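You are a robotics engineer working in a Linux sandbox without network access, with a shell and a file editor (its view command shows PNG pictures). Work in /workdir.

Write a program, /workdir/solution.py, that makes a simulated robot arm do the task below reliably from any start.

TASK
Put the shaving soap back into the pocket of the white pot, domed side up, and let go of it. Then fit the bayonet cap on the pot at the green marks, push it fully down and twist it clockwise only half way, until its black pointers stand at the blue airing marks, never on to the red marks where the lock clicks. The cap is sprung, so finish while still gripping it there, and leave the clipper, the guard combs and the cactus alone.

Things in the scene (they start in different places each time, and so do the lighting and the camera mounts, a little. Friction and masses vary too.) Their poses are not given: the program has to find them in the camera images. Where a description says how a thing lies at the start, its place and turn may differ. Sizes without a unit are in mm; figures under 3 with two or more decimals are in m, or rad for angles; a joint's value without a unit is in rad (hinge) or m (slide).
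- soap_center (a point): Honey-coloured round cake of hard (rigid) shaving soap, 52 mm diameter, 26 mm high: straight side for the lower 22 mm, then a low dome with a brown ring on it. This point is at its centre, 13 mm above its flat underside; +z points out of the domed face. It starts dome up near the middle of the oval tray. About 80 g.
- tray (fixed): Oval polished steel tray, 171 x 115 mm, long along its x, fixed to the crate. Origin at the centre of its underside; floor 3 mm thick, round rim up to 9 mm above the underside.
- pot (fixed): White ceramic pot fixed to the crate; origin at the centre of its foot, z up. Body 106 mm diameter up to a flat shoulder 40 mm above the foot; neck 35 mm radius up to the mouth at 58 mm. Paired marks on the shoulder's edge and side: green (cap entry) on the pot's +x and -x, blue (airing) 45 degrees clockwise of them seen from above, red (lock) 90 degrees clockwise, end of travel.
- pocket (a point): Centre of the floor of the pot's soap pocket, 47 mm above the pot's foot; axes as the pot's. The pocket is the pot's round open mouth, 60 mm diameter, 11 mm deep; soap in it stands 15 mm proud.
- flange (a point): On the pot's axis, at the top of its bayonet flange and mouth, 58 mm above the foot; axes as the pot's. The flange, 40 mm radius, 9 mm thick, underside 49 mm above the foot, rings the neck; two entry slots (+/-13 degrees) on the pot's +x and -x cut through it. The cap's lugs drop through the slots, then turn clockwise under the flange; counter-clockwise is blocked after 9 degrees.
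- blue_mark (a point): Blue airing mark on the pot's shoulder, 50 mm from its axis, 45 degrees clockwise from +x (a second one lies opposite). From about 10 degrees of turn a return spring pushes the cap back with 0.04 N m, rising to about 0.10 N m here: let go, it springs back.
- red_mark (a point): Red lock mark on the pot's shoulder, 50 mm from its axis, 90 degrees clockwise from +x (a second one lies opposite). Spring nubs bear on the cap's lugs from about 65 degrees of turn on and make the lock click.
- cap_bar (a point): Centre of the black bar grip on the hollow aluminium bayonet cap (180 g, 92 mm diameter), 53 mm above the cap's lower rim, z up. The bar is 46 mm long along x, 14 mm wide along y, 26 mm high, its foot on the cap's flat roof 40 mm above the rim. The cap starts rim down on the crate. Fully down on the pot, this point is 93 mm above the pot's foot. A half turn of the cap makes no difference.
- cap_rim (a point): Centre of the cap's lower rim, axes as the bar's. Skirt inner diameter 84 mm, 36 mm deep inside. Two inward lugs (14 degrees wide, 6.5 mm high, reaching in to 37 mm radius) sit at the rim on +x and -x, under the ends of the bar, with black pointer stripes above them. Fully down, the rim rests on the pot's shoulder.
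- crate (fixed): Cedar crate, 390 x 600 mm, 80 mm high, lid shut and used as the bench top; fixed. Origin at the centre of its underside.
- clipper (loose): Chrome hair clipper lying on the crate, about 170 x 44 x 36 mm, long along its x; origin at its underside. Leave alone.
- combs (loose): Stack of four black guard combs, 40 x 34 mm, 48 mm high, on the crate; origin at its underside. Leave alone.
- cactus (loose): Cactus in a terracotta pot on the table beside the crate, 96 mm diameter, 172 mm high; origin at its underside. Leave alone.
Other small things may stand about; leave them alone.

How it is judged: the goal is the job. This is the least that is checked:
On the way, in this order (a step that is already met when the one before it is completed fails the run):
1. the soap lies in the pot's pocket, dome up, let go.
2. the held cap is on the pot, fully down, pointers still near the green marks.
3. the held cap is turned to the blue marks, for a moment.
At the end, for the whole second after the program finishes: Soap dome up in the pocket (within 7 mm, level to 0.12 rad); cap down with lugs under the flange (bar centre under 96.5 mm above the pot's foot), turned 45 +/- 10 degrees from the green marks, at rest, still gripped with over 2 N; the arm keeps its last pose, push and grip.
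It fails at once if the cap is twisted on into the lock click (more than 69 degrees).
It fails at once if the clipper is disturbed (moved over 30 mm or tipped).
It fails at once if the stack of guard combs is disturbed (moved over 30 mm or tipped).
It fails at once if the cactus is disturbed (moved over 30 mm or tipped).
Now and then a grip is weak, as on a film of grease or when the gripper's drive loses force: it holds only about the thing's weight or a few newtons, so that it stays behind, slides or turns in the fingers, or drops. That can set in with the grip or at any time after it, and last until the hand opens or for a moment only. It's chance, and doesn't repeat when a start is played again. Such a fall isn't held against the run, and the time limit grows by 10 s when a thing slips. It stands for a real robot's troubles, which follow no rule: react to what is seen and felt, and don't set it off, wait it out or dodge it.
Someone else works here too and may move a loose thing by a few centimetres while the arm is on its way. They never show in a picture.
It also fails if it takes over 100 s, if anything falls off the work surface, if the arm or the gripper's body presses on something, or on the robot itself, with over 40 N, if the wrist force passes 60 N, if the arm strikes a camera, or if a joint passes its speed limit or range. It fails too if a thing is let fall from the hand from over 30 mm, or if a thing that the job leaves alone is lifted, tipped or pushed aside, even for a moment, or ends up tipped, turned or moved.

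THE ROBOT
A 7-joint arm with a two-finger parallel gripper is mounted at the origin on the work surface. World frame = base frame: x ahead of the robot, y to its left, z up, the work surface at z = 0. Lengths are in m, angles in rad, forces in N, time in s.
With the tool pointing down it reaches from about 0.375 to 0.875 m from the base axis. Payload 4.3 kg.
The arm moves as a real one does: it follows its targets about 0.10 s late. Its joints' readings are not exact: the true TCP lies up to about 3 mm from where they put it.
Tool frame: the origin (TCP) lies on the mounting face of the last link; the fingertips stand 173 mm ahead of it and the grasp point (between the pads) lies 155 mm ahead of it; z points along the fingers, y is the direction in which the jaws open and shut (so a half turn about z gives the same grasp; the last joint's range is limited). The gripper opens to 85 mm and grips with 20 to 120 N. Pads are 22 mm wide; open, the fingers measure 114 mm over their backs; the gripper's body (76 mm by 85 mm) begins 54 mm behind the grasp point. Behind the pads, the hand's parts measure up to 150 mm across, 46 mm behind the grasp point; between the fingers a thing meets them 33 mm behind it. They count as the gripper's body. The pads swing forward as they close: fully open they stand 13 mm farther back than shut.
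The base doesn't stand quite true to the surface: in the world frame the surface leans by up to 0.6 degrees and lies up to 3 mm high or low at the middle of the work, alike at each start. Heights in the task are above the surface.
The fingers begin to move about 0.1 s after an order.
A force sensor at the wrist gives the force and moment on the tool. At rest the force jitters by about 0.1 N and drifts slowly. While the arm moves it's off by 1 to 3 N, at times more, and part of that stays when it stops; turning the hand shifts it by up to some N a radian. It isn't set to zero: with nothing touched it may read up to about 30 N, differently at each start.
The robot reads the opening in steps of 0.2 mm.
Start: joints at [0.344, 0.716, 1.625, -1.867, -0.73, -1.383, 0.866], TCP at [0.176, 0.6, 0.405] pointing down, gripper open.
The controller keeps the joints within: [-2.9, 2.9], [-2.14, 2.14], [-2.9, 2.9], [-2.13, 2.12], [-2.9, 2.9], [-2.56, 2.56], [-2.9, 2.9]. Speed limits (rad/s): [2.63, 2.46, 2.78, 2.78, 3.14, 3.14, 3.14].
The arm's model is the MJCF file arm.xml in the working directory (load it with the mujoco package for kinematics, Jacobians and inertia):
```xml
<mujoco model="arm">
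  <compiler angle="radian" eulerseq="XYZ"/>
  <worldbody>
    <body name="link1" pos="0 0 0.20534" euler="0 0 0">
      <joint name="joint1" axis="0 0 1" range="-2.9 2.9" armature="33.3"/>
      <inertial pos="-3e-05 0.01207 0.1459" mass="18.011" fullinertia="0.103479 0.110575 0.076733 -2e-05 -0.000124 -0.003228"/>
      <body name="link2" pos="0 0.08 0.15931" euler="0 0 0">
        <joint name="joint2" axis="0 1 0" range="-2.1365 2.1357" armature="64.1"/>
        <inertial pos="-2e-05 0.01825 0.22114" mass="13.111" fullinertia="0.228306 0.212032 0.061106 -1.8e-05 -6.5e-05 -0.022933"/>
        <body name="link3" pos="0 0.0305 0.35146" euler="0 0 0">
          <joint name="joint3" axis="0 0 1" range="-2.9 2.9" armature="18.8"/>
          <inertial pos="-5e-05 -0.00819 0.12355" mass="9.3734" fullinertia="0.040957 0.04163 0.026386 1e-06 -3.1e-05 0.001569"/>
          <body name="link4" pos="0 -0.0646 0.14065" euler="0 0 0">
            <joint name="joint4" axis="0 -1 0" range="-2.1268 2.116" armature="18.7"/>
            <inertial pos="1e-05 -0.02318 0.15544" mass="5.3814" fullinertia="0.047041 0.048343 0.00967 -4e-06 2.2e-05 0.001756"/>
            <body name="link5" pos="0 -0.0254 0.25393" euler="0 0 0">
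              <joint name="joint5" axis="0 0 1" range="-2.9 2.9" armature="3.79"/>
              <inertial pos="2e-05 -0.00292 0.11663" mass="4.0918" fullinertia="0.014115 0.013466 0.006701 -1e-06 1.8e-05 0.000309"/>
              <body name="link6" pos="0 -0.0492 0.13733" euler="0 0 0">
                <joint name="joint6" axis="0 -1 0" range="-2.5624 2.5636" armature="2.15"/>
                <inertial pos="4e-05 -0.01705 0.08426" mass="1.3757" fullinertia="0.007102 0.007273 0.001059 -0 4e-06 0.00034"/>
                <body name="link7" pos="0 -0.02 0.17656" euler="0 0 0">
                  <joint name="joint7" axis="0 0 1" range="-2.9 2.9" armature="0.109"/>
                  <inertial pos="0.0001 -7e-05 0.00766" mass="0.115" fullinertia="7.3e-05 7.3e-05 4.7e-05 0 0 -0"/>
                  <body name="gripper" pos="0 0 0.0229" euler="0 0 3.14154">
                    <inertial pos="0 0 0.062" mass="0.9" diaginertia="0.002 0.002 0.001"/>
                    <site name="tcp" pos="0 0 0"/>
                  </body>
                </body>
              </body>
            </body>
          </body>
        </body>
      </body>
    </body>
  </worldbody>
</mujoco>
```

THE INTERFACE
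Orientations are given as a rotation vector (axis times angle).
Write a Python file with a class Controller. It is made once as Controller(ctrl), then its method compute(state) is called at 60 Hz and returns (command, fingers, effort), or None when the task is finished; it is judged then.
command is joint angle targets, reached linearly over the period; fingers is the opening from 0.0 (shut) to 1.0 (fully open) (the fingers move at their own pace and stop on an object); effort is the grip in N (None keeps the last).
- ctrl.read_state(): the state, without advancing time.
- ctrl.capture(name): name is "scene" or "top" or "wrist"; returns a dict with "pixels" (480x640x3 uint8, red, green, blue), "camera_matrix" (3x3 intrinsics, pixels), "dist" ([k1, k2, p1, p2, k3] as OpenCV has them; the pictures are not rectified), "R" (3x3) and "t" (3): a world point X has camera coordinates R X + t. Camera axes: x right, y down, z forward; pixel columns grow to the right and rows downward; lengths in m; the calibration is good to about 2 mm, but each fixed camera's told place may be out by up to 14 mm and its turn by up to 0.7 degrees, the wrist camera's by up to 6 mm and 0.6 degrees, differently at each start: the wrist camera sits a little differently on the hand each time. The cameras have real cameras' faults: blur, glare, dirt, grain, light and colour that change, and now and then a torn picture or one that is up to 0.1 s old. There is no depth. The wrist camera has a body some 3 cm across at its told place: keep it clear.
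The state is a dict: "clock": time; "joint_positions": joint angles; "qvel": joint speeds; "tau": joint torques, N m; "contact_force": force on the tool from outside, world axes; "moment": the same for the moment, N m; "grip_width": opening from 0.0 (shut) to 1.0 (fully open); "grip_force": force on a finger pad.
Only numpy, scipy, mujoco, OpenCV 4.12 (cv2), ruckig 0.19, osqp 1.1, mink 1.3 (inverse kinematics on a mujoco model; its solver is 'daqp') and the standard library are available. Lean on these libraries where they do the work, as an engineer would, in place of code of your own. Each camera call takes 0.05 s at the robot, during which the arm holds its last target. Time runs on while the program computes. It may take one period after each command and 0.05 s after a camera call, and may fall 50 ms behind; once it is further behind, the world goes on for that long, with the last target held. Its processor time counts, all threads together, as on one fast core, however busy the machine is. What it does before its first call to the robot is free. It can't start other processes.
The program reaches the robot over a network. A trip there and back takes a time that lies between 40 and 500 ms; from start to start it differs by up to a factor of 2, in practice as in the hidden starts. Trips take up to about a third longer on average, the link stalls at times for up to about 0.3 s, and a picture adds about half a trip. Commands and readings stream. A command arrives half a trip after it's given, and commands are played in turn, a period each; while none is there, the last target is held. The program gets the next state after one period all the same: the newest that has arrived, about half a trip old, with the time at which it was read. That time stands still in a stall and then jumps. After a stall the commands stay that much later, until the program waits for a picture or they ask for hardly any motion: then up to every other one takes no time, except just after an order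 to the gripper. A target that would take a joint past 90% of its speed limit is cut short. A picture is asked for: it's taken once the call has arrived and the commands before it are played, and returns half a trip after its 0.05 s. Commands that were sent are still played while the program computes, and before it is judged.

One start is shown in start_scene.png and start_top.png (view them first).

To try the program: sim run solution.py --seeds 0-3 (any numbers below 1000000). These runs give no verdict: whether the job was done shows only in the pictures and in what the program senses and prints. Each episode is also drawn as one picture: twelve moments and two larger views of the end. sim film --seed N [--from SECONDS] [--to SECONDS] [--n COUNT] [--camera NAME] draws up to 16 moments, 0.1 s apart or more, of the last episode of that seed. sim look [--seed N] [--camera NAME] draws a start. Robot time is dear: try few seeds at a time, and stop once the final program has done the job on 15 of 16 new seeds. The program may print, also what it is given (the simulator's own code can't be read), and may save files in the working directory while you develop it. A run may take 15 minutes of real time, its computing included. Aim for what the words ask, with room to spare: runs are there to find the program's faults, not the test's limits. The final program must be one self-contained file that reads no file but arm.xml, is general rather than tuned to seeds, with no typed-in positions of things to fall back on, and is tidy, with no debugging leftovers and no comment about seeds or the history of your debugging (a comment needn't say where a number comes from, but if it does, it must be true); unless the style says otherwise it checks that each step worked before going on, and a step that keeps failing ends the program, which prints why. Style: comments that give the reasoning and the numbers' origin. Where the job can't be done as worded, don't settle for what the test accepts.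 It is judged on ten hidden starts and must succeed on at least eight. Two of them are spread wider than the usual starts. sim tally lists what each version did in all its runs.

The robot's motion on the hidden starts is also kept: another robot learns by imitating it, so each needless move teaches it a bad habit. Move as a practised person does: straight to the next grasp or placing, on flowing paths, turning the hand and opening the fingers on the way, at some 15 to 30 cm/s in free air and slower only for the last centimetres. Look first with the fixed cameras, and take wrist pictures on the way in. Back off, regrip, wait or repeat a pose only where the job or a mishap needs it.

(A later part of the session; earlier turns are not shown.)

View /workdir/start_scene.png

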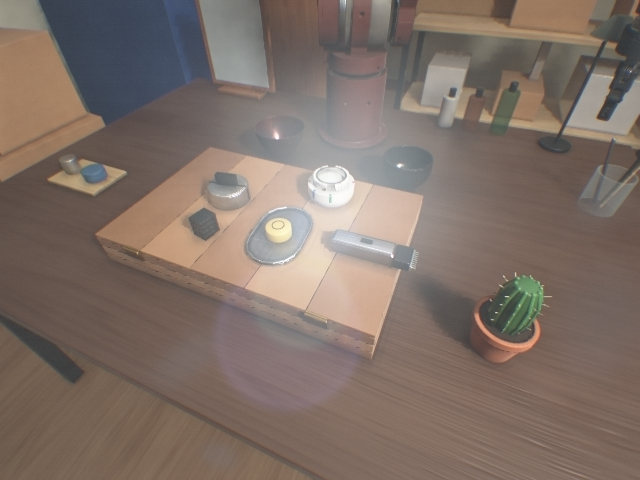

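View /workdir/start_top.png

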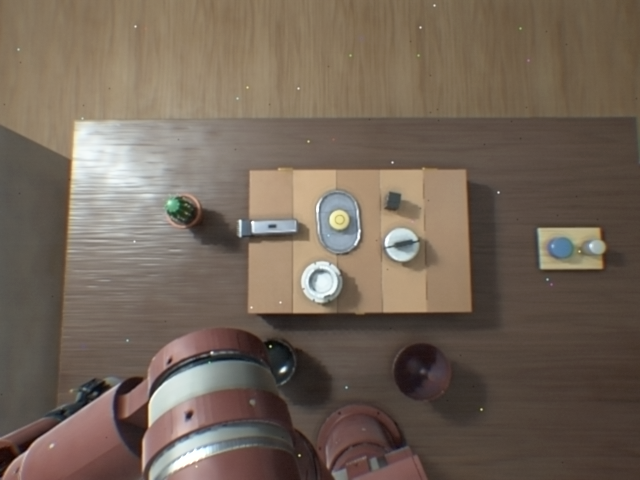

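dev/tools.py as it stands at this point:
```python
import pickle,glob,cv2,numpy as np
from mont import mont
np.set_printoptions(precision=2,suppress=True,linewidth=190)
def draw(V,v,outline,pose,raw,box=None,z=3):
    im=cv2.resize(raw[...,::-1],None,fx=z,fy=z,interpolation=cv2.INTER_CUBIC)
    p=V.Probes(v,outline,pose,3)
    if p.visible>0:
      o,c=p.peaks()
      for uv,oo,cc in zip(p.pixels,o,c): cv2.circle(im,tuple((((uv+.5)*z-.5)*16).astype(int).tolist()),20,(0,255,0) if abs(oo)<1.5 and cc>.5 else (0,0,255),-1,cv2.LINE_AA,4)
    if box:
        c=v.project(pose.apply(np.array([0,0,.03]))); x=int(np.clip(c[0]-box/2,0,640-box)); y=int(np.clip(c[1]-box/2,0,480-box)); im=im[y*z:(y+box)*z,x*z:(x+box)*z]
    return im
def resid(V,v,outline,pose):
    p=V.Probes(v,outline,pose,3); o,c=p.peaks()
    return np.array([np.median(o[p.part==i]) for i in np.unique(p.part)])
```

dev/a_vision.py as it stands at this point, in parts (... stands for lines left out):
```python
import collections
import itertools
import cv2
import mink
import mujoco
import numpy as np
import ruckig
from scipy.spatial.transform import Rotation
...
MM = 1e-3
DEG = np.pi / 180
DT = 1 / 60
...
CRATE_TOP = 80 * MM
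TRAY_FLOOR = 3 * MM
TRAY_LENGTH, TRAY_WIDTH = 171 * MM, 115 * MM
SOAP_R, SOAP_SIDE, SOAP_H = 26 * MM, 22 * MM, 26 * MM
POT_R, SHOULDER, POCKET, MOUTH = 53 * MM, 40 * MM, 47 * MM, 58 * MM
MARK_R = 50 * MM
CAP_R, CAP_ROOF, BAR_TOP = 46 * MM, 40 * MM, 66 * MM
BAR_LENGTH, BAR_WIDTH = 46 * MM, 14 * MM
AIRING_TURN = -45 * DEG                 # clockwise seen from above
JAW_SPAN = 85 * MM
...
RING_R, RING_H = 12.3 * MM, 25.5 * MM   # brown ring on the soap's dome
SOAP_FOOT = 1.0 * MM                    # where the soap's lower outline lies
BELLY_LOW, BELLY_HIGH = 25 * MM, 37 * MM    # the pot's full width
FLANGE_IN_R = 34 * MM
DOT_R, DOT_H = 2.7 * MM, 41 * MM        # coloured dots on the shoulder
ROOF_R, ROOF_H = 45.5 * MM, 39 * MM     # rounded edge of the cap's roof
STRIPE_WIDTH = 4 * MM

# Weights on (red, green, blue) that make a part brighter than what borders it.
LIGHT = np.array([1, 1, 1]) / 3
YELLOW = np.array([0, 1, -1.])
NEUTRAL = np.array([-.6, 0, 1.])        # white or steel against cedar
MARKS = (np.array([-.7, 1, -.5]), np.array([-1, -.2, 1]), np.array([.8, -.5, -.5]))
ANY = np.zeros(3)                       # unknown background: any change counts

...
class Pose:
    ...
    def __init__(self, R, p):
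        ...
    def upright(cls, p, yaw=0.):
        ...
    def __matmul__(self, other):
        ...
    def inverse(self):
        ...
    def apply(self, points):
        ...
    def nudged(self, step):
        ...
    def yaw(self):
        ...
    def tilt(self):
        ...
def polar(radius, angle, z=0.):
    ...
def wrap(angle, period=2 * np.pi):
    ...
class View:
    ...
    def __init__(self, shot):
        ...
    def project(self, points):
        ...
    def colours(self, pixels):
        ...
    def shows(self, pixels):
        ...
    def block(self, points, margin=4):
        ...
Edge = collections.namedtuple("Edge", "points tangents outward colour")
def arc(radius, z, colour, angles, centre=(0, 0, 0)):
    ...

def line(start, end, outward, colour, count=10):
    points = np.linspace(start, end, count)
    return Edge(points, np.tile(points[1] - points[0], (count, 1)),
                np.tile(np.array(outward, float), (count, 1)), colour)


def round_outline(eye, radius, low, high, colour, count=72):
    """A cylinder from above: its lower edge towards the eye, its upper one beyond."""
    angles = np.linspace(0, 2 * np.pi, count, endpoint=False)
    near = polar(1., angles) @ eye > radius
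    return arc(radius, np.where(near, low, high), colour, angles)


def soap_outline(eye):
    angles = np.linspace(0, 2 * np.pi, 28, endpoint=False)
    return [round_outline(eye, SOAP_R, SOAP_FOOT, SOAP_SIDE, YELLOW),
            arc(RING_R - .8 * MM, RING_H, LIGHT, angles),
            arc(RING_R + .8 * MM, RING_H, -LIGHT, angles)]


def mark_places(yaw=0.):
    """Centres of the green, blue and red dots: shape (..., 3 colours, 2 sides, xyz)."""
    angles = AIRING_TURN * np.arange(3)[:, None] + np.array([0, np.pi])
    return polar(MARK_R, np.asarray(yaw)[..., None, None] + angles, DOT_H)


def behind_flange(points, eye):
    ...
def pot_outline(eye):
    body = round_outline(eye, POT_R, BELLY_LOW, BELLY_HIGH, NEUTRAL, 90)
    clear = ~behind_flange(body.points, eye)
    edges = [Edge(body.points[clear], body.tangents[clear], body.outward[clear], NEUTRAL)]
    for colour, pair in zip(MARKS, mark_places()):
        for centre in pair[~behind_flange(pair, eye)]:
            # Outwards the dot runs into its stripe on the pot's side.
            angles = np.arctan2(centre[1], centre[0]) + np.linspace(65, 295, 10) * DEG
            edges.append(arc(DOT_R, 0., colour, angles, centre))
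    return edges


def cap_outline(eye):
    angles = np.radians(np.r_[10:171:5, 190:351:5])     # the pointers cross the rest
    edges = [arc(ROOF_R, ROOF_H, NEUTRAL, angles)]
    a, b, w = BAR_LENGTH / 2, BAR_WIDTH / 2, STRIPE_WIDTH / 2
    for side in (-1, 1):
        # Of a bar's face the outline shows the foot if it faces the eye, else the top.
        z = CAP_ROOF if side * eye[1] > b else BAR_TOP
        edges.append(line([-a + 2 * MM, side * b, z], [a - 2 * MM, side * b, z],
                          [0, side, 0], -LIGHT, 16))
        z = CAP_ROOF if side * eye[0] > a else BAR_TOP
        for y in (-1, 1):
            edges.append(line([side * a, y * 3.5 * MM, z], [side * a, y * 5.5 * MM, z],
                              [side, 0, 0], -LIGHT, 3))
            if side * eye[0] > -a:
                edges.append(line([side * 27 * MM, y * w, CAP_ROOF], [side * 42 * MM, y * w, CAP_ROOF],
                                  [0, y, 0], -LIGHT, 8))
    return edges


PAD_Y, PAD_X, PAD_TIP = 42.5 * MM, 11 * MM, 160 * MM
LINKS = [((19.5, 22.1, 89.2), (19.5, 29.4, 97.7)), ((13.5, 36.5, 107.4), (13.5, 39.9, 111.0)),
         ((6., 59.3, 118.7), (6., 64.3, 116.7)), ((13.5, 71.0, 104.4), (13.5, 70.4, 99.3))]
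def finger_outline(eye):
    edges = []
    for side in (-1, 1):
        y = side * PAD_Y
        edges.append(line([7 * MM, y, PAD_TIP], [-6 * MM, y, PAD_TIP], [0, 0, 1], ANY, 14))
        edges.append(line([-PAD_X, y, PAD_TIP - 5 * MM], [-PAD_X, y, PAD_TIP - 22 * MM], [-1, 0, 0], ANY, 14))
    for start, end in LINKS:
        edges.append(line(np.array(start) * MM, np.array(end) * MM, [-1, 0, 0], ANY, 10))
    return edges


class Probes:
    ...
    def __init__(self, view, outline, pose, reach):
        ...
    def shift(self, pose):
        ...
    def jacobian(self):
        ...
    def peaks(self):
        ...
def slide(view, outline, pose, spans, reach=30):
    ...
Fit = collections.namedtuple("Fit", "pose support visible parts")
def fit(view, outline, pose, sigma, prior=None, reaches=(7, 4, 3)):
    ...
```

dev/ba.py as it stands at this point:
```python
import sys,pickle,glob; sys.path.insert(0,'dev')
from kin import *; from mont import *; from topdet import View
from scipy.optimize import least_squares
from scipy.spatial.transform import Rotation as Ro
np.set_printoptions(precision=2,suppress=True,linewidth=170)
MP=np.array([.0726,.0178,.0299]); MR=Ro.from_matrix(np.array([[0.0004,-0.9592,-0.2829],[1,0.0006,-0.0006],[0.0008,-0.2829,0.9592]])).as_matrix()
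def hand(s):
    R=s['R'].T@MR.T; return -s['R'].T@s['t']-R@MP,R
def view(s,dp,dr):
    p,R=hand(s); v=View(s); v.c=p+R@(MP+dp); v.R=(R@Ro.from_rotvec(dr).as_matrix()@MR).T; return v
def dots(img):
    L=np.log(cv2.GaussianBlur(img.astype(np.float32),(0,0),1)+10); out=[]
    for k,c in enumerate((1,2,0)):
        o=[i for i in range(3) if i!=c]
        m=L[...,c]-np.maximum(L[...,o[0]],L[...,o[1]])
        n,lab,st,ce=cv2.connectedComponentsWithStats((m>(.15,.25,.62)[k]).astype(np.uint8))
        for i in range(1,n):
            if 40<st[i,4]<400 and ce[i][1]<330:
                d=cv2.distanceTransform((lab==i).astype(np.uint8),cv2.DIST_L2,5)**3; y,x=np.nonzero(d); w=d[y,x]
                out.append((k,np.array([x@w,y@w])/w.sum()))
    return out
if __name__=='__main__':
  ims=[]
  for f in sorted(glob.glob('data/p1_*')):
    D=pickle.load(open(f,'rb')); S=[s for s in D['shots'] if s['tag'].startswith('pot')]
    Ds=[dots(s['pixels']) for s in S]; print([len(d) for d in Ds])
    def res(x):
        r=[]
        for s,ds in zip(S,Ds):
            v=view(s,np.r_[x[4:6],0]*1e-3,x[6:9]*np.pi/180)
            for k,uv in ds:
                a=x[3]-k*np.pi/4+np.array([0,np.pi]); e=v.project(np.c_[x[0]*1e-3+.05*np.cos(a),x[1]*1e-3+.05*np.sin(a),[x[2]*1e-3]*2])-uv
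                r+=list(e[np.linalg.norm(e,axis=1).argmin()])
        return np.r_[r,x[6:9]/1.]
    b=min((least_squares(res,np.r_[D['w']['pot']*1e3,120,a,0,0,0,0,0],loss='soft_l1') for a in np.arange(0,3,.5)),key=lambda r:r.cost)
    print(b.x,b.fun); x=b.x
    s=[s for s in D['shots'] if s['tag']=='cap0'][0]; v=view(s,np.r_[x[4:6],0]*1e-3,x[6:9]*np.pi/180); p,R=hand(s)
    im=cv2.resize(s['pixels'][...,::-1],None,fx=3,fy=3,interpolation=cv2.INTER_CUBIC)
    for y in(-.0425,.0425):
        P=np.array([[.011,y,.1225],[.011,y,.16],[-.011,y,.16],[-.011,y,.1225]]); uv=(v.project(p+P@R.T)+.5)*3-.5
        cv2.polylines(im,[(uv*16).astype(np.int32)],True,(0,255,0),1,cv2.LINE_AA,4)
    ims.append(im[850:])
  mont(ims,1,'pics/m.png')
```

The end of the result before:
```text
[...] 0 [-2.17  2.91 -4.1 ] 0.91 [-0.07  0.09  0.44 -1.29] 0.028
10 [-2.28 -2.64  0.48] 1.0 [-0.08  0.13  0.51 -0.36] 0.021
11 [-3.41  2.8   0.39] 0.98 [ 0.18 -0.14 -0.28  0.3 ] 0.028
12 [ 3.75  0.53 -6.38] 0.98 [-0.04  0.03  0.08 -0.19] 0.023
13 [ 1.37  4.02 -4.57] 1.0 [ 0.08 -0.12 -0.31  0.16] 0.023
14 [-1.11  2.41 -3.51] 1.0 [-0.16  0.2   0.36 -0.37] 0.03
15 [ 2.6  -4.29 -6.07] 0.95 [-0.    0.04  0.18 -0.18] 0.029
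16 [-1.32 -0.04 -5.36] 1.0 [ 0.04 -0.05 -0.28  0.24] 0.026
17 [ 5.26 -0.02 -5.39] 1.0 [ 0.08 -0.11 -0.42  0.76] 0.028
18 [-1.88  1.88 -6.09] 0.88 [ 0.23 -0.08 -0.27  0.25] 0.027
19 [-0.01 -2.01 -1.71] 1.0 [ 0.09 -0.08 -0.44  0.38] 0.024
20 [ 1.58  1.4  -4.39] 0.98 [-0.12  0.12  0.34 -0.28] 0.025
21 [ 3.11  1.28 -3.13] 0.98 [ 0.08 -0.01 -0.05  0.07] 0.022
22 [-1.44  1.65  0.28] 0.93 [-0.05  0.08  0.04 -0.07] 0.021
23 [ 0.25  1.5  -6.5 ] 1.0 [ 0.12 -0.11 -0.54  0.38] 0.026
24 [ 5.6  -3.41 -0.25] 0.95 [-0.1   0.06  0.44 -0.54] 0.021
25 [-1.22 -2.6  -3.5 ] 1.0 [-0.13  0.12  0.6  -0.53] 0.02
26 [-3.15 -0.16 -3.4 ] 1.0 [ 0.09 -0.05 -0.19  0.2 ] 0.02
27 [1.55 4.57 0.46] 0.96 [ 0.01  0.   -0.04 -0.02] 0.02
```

```bash
cd /workdir; python - <<'E'
import re
s=open('dev/a_vision.py').read()
s=re.sub(r"LINKS = \[.*?\]\n","",s,flags=re.S)
s=re.sub(r"    for start, end in LINKS:\n.*\n","",s)
s+='''

class Plan:
    """A picture redrawn as a map of the level plane at height z (rows x, columns y)."""

    def __init__(self, view, centre, half, z, step):
        axes = [c + np.arange(-h, h + step / 2, step) for c, h in zip(centre, np.broadcast_to(half, 2))]
        self.grid = np.stack([*np.meshgrid(*axes, indexing="ij"), np.full([len(a) for a in axes], z)], -1)
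        self.step = step
        pixels = view.project(self.grid)
        self.seen = view.shows(pixels).astype(np.float32)
        # Differences of logarithms don't change with exposure or white balance.
        red, green, blue = cv2.split(np.log(view.colours(pixels) + 10))
        self.light = (red + green + blue) / 3
        self.grey = blue - red
        self.green = green - red
        self.yellow = np.minimum(green, red) - blue
        slopes = [np.dstack([cv2.Sobel(c, -1, 1 - k, k, scale=1 / 8) * self.seen
                             for c in (.5 * self.light, 1.5 * self.grey, 1.5 * self.green)]) for k in (1, 0)]
        xx, yy, xy = (np.einsum("ijc,ijc->ij", slopes[a], slopes[b]) for a, b in ((0, 0), (1, 1), (0, 1)))
        # Edge direction as a doubled angle; only slopes over some 3 % a cell count fully.
        self.grain = (xx - yy) / (xx + yy + .03 ** 2), 2 * xy / (xx + yy + .03 ** 2)

    def ring(self, inner, outer):
        """Averaging kernel over a ring, and the bearing of each of its cells."""
        cells = np.arange(-int(outer / self.step) - 1, int(outer / self.step) + 2)
        r = np.hypot(cells[:, None], cells)
        kernel = np.clip(outer / self.step - r + .5, 0, 1) * np.clip(r - inner / self.step + .5, 0, 1)
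        return kernel / kernel.sum(), np.arctan2(cells, cells[:, None])

    def mean(self, channel, inner, outer):
        kernel, _ = self.ring(inner, outer)
        seen = 1. if self.seen.all() else cv2.filter2D(self.seen, -1, kernel) + 1e-3
        return cv2.filter2D(channel * self.seen, -1, kernel) / seen

    def stands_out(self, channel, radius):
        """How much a disc at each place exceeds its surroundings."""
        return (self.mean(channel, -1, radius - 4 * MM)
                - self.mean(channel, radius + 5 * MM, radius + 14 * MM)).clip(0)

    def roundness(self, radius):
        """How well the edges around each place follow a circle: 0..1."""
        kernel, bearing = self.ring(radius - 2.5 * MM, radius + 2.5 * MM)
        return (cv2.filter2D(self.grain[0], -1, kernel * np.cos(2 * bearing))
                + cv2.filter2D(self.grain[1], -1, kernel * np.sin(2 * bearing))).clip(0)

    def best(self, score, count=1):
        """The highest peaks of a score map, as (place, score)."""
        score, peaks = score.copy(), []
        for _ in range(count):
            index = np.unravel_index(score.argmax(), score.shape)
            peaks.append((self.grid[index], score[index]))
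            score[self.near(self.grid[index], 25 * MM)] = 0
        return peaks

    def near(self, place, radius):
        return np.hypot(self.grid[..., 0] - place[0], self.grid[..., 1] - place[1]) < radius


def soap_score(plan):
    # Cedar is as short of blue as the soap, but redder; the cactus is greener but dark.
    colour = plan.yellow + .5 * np.minimum(plan.green, 0) + .3 * plan.light
    return plan.roundness(SOAP_R) * plan.stands_out(colour, SOAP_R)


def pot_score(plan):
    return plan.roundness(POT_R) * plan.stands_out(plan.grey + .5 * plan.light, POT_R)


def cap_score(plan):
    dark_bar = plan.mean(plan.light, 26 * MM, 42 * MM) - plan.mean(plan.light, -1, 12 * MM)
    return plan.roundness(CAP_R) * plan.stands_out(plan.grey, CAP_R) * dark_bar.clip(0, .4)


def cap_yaw(view, foot):
    """The turn at which the bar and its pointers cover the darkest pixels."""
    yaws = np.arange(0, 180, 2) * DEG
    r = np.r_[-42:43:2] * MM
    points = foot + polar(r, yaws[:, None], np.where(abs(r) < BAR_LENGTH / 2, BAR_TOP, CAP_ROOF))
    return yaws[(view.colours(view.project(points)) @ LIGHT).mean(1).argmin()]


def pot_yaw(view, foot):
    """The turn at which the dots' places show the dots' colours best."""
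    yaws = np.arange(0, 180, 1.5) * DEG
    score = 0
    for k, colour in enumerate(MARKS):
        pixels = view.project(foot + mark_places(yaws)[:, k])
        tint = view.colours(pixels) @ colour
        seen = view.shows(pixels)
        score = score + ((tint - np.median(tint)).clip(0) * seen).sum(1)
    return yaws[score.argmax()]


Kind = collections.namedtuple("Kind", "name outline score rim_height yaw")
SOAP = Kind("soap", soap_outline, soap_score, 12 * MM, lambda view, foot: 0.)
POT = Kind("pot", pot_outline, pot_score, 33 * MM, pot_yaw)
CAP = Kind("cap", cap_outline, cap_score, CAP_ROOF, cap_yaw)


def locate(view, kind, foot, within, tilt=.3 * DEG):
    """Find a thing whose foot stands within `within` of `foot` in a wrist picture."""
    plan = Plan(view, foot[:2], within + 50 * MM, foot[2] + kind.rim_height, 2 * MM)
    score = kind.score(plan) * plan.near(foot, within)
    fits = []
    for place, _ in plan.best(score, 3):
        place = np.r_[place[:2], foot[2]]
        pose = Pose.upright(place)
        if kind is POT:
            pose = fit(view, lambda eye: pot_outline(eye)[:1], pose, [5 * MM] * 3 + [1e-4] * 3, reaches=(10, 5)).pose
        pose = Pose.upright(pose.p, kind.yaw(view, pose.p))
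        fits.append(fit(view, kind.outline, pose, [8 * MM] * 3 + [tilt, tilt, 5 * DEG], reaches=(10, 6, 4, 3)))
        if fits[-1].support > .7:
            break
    return max(fits, key=lambda f: f.support)
'''
open('dev/a_vision.py','w').write(s)
E
cat > dev/t3.py <<'E'
import sys,time; sys.path.insert(0,'dev')
import a_vision as V; from a_vision import *; from tools import *; import ba
ims=[]
for f in sorted(glob.glob('data/p1_*')):
    D=pickle.load(open(f,'rb')); off=None
    for s in D['shots'][2:]:
        v=View(s); p,R=ba.hand(s); H=Pose(R,p)
        if off is None:
            g=np.arange(-7,7.1,1)*MM
            P=slide(v,finger_outline,H,[g,g,g[1::2],0,0,0],40); r=fit(v,finger_outline,P,[5*MM]*3+[1e-5]*3,H); off=(H.inverse()@r.pose).p
        v.camera.p=v.camera.p-R@off
        k={'soa':SOAP,'pot':POT,'cap':CAP}[s['tag'][:3]]; t=time.time()
        r=locate(v,k,np.r_[D['w'][k.name],.083 if k is SOAP else .08],.06)
        print(s['tag'],r.pose.p*1e3,round(r.pose.yaw/DEG,1),round(r.pose.tilt/DEG,1),round(r.support,2),resid(V,v,k.outline,r.pose),round(time.time()-t,3))
        ims.append(draw(V,v,k.outline,r.pose,s['pixels'],270,2))
mont(ims,4,'pics/m.png')
E
python dev/t3.py
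```

View /workdir/pics/m.png

```text
soap0 [ 470.3  -176.6    81.16] 0.0 0.1 0.84 [-0.01 -0.85  0.43] 0.044
soap1 [ 470.41 -176.52   81.42] 0.0 0.1 0.8 [-0.03 -1.36  0.58] 0.04
pot0 [479.83   0.05  83.68] 148.1 0.1 0.79 [-0.   -0.35 -0.19 -0.08 -1.89] 0.061
pot1 [479.56   1.99  83.12] 147.9 0.1 0.69 [-0.15 -2.52 -1.64 -0.59] 0.113
pot2 [481.55   0.54  83.52] 147.2 0.1 0.8 [-0.01 -0.33 -0.66 -0.67] 0.057
pot3 [479.98  -0.1   83.96] 147.3 0.1 0.87 [ 0.04  0.02 -0.39 -0.33  0.34 -0.59] 0.043
cap0 [560.06 194.04  74.44] 149.4 0.1 0.89 [ 0.05  0.03  1.6   0.68 -3.48  0.55 -0.03  0.3  -0.06] 0.047
cap1 [560.1  198.29  74.24] 149.2 0.1 0.73 [-0.01 -0.2   1.65  0.16  3.5   0.29 -3.5  -0.41  3.27] 0.052
soap0 [ 501.19 -129.88   80.12] 0.0 0.1 0.81 [ 0.05 -0.84  0.66] 0.045
soap1 [ 501.33 -130.4    79.7 ] 0.0 0.1 0.76 [ 0.01 -0.39  1.23] 0.043
pot0 [617.55 147.98  82.79] 154.7 0.1 0.56 [-0.11 -2.14 -0.57  0.69 -0.77] 0.146
pot1 [618.59 149.15  82.05] 154.8 0.1 0.62 [-0.06 -1.28 -1.98 -1.82] 0.095
pot2 [618.63 146.99  82.19] 155.1 0.1 0.75 [-0.1  -0.28 -0.86 -1.23] 0.053
pot3 [617.4  148.39  83.14] 155.5 0.1 0.7 [-0.11 -1.45 -0.05 -0.49 -0.79] 0.12
cap0 [ 592.57 -243.5    73.26] 107.5 0.2 0.87 [ 0.24 -1.31  2.18  0.05  1.13  0.21 -1.04 -0.3   0.08 -0.48  0.27] 0.054
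cap1 [ 594.35 -239.15   73.76] 107.0 0.1 0.84 [-0.03  0.37  2.67  0.39  2.74  0.42 -0.03 -3.5  -1.66] 0.04
```

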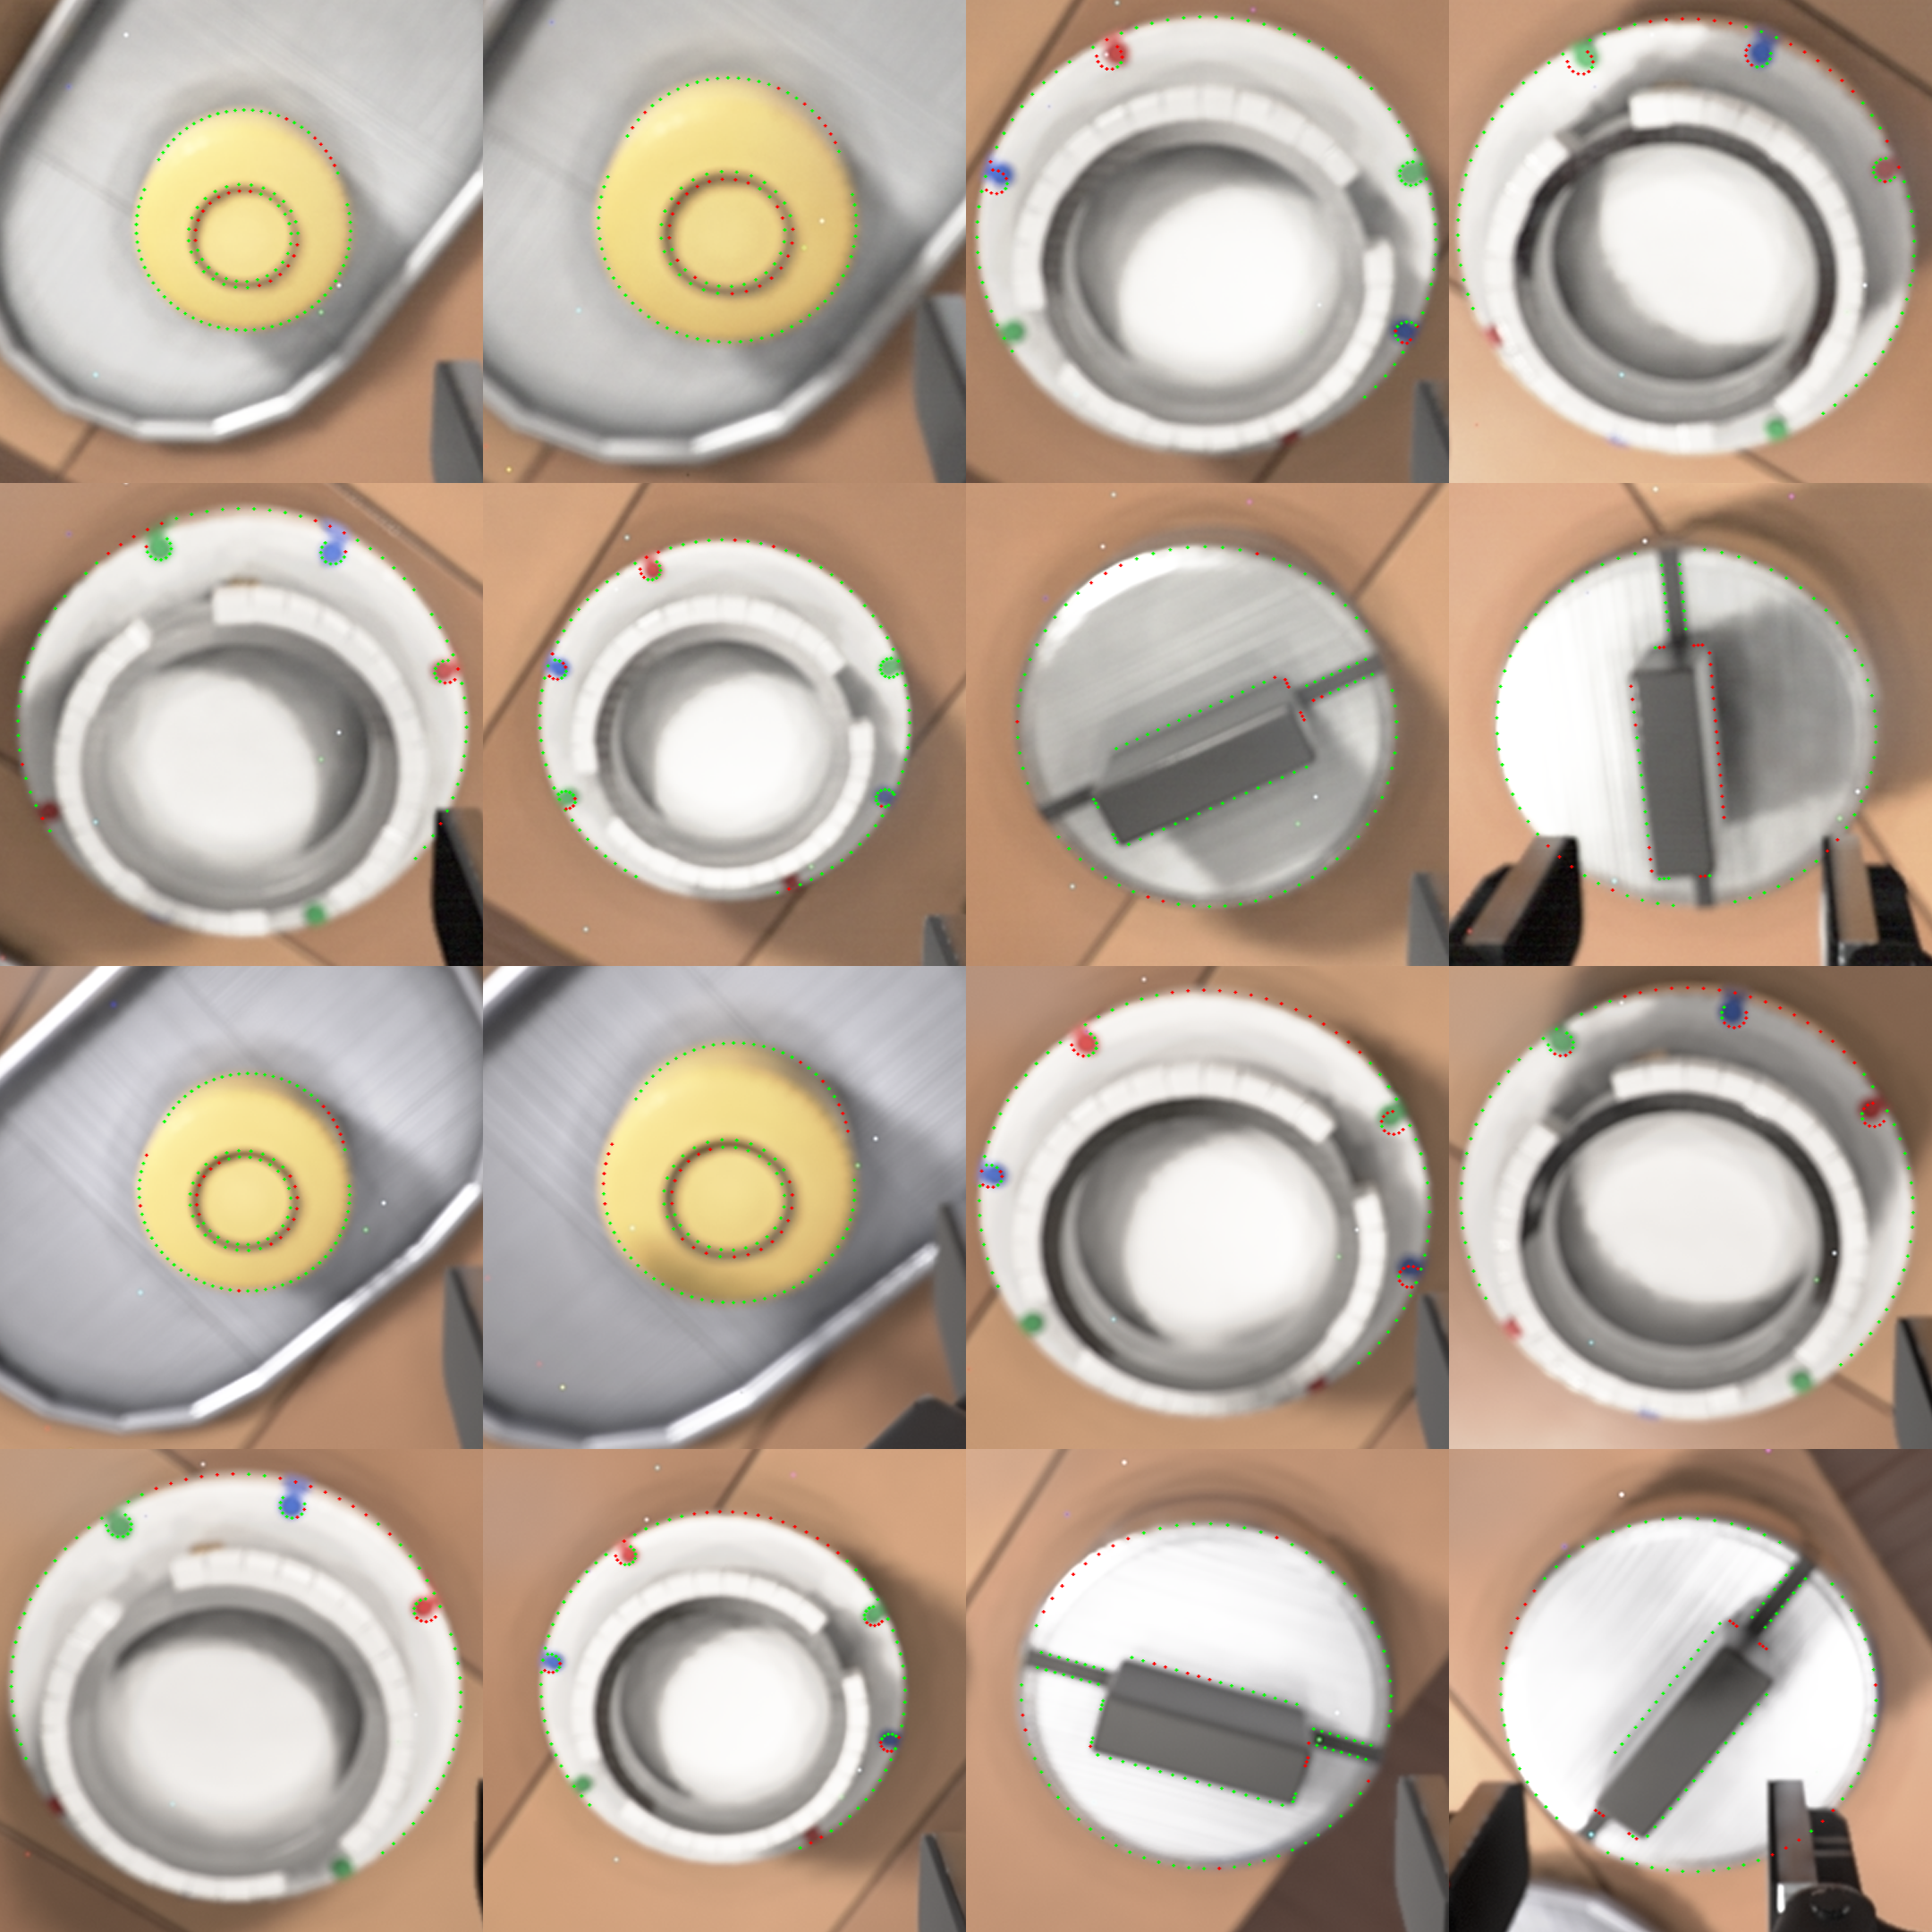

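```bash
cd /workdir; python - <<'E'
import re
s=open('dev/a_vision.py').read()
a=s.index('def round_outline'); b=s.index('def soap_outline')
s=s[:a]+'''def round_outline(eye, profile, colour, count=72):
    """A turned body from above: at each bearing, the (radius, z) corner that sticks out most."""
    angles = np.linspace(0, 2 * np.pi, count, endpoint=False)
    radius, z = np.transpose(profile)
    corner = ((radius - (polar(1., angles) @ eye)[:, None]) / (eye[2] - z)).argmax(1)
    return arc(radius[corner], z[corner], colour, angles)


'''+s[b:]
s=s.replace("round_outline(eye, SOAP_R, SOAP_FOOT, SOAP_SIDE, YELLOW)","round_outline(eye, ((S_R0,S_Z0),(S_R1,S_Z1)), YELLOW)")
s=s.replace("round_outline(eye, POT_R, BELLY_LOW, BELLY_HIGH, NEUTRAL, 90)","round_outline(eye, ((P_R0,P_Z0),(P_R1,P_Z1)), NEUTRAL, 90)")
s=s.replace("RING_R - .8 * MM","RING_R - RING_W").replace("RING_R + .8 * MM","RING_R + RING_W")
s=s.replace("a, b, w = BAR_LENGTH / 2, BAR_WIDTH / 2,","a, b, w = B_L / 2, B_W / 2,").replace("> b else BAR_TOP","> b else B_T").replace("> a else BAR_TOP","> a else B_T").replace("polar(MARK_R, np","polar(M_R, np")
s=s.replace("# Weights on (red","S_R0,S_Z0,S_R1,S_Z1,P_R0,P_Z0,P_R1,P_Z1,RING_W,B_L,B_W,B_T,M_R=np.array([26,1,26,22,53,25,53,37,.9,46,14,66,50])*MM\n# Weights on (red")
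open('dev/a_vision.py','w').write(s)
E
cat > dev/cal.py <<'E'
import sys,time; sys.path.insert(0,'dev')
import a_vision as V; from a_vision import *; from tools import *; import ba
from scipy.optimize import least_squares
names=dict(S_R0=.3,S_Z0=2,S_R1=.3,S_Z1=2,RING_R=2,RING_H=.5,RING_W=1,P_R0=1,P_Z0=10,P_R1=1,P_Z1=4,DOT_R=1,DOT_H=.3,M_R=.3,ROOF_R=2,ROOF_H=2,STRIPE_WIDTH=1,B_L=.7,B_W=.7,B_T=.5)
c0=np.array([getattr(V,n) for n in names])*1e3; sg=np.array(list(names.values()))
obs=[]; x0=list(c0); pri=[]; idx={}
for f in sorted(glob.glob('data/p[12]_*')):
    D=pickle.load(open(f,'rb')); off=None
    for s in D['shots']:
        if s['cam']!='wrist' or s['tag'][:3] not in('soa','pot','cap'): continue
        v=View(s); p,R=ba.hand(s); H=Pose(R,p)
        if off is None:
            g=np.arange(-7,7.1,1)*MM
            P=slide(v,finger_outline,H,[g,g,g[1::2],0,0,0],40); r=fit(v,finger_outline,P,[5*MM]*3+[1e-5]*3,H); off=(H.inverse()@r.pose).p
            idx[f]=len(x0); x0+=[0]*6
        v.camera.p=v.camera.p-R@off
        k={'soa':SOAP,'pot':POT,'cap':CAP}[s['tag'][:3]]
        if (f,k.name) not in idx:
            r=locate(v,k,np.r_[D['w'][k.name],.083 if k is SOAP else .08],.06); idx[f,k.name]=len(x0); x0+=[*(r.pose.p*1e3),r.pose.yaw/DEG]
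        obs.append((f,k,v,v.camera,H,s))
x=np.array(x0,float); n=len(c0); files=[k for k in idx if isinstance(k,str)]
def setup(x,o):
    f,k,v,cam,H,s=o; i=idx[f]; j=idx[f,k.name]; T=H@Pose(np.eye(3),[0,0,.155])
    v.camera=T.nudged(np.r_[x[i:i+3]*MM,x[i+3:i+6]*DEG])@T.inverse()@cam
    return Pose.upright(x[j:j+3]*MM,x[j+3]*DEG)
def consts(x):
    for a,b in zip(names,x): setattr(V,a,b*MM)
for reach in (8,6,4,3,3):
    consts(x); M=[]
    for o in obs:
        P=setup(x,o); v=o[2]; pr=Probes(v,o[1].outline,P,reach); of,cl=pr.peaks(); eye=P.inverse().apply(v.camera.p)
        M.append((pr.pixels+of[:,None]*pr.normals,pr.normals,cl,eye,pr))
    def res(x):
        consts(x); r=[]
        for o,(uv,nn,cl,eye,pr) in zip(obs,M):
            P=setup(x,o); pts=np.vstack([e.points for e in o[1].outline(eye)])
            if len(pts)!=len(uv): pts=pts[np.linalg.norm(pts[None]-pr.points[:,None],axis=2).argmin(1)]
            e=((o[2].project(P.apply(pts))-uv)*nn).sum(1); sc=reach/3
            r.append(cl*np.sign(e)*sc*np.sqrt(np.log1p((e/sc)**2))/2)
        r+= [(x[:n]-c0)/sg]+[x[idx[f]:idx[f]+6]/[.5,.5,.01,.35,.35,.35] for f in files]
        r+= [[x[idx[f,'soap']+3]] for f in files if (f,'soap') in idx]
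        return np.concatenate(r)
    x=least_squares(res,x,max_nfev=6,diff_step=None).x
consts(x); print({a:round(float(b),2) for a,b in zip(names,x)})
for k,i in idx.items(): print(k,x[i:i+(6 if isinstance(k,str) else 4)])
ims=[]
for o in obs:
    P=setup(x,o); r=fit(o[2],o[1].outline,P,[8*MM]*3+[.005,.005,.1]); print(o[5]['tag'],(r.pose.p-P.p)*1e3,round((r.pose.yaw-P.yaw)/DEG,2),round(r.support,2)); ims.append(draw(V,o[2],o[1].outline,P,o[5]['pixels'],270,2))
mont(ims[-16:],4,'pics/m.png')
E
time python dev/cal.py
```

View /workdir/pics/m.png

```text
{'S_R0': 25.95, 'S_Z0': 2.36, 'S_R1': 26.01, 'S_Z1': 20.04, 'RING_R': 11.97, 'RING_H': 25.54, 'RING_W': 1.13, 'P_R0': 53.01, 'P_Z0': 36.99, 'P_R1': 53.01, 'P_Z1': 39.96, 'DOT_R': 2.33, 'DOT_H': 40.97, 'M_R': 49.89, 'ROOF_R': 43.93, 'ROOF_H': 39.37, 'STRIPE_WIDTH': 4.19, 'B_L': 45.34, 'B_W': 13.27, 'B_T': 65.34}
data/p1_4600.pkl [ 0.8  -0.35  0.    0.06  0.27  0.01]
('data/p1_4600.pkl', 'soap') [ 471.88 -175.33   84.58   -0.  ]
('data/p1_4600.pkl', 'pot') [480.75   1.08  80.84 147.02]
('data/p1_4600.pkl', 'cap') [562.77 195.96  80.63 149.34]
data/p1_5202.pkl [ 0.46 -0.16  0.   -0.55  0.3  -0.02]
('data/p1_5202.pkl', 'soap') [ 503.69 -129.52   84.08    0.  ]
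('data/p1_5202.pkl', 'pot') [618.69 147.96  79.61 155.51]
('data/p1_5202.pkl', 'cap') [ 596.34 -242.16   80.04  107.19]
soap0 [0.04 0.05 0.03] 0.0 0.91
soap1 [0.03 0.07 0.09] 0.0 0.9
pot0 [-0.03  0.04 -0.03] -0.03 0.97
pot1 [-0.19  0.19 -0.51] 0.04 0.95
pot2 [ 0.03 -0.13 -0.15] 0.07 0.89
pot3 [ 0.13 -0.04  0.39] 0.06 0.98
cap0 [0.1  0.13 0.22] 0.03 0.91
cap1 [-0.    0.04 -0.03] 0.01 0.75
soap0 [-0.05  0.   -0.12] -0.0 0.9
soap1 [ 0.01 -0.07 -0.07] 0.0 0.89
pot0 [0.06 0.01 0.16] 0.0 0.94
pot1 [-0.16  0.07 -0.5 ] 0.11 0.94
pot2 [-0.04 -0.1  -0.11] 0.02 0.92
pot3 [0.23 0.11 0.55] -0.01 0.99
cap0 [-0.38 -0.37 -0.76] 0.12 0.9
cap1 [0.05 0.17 0.06] -0.25 0.82

real	0m41.703s
user	0m49.560s
sys	0m0.341s
```

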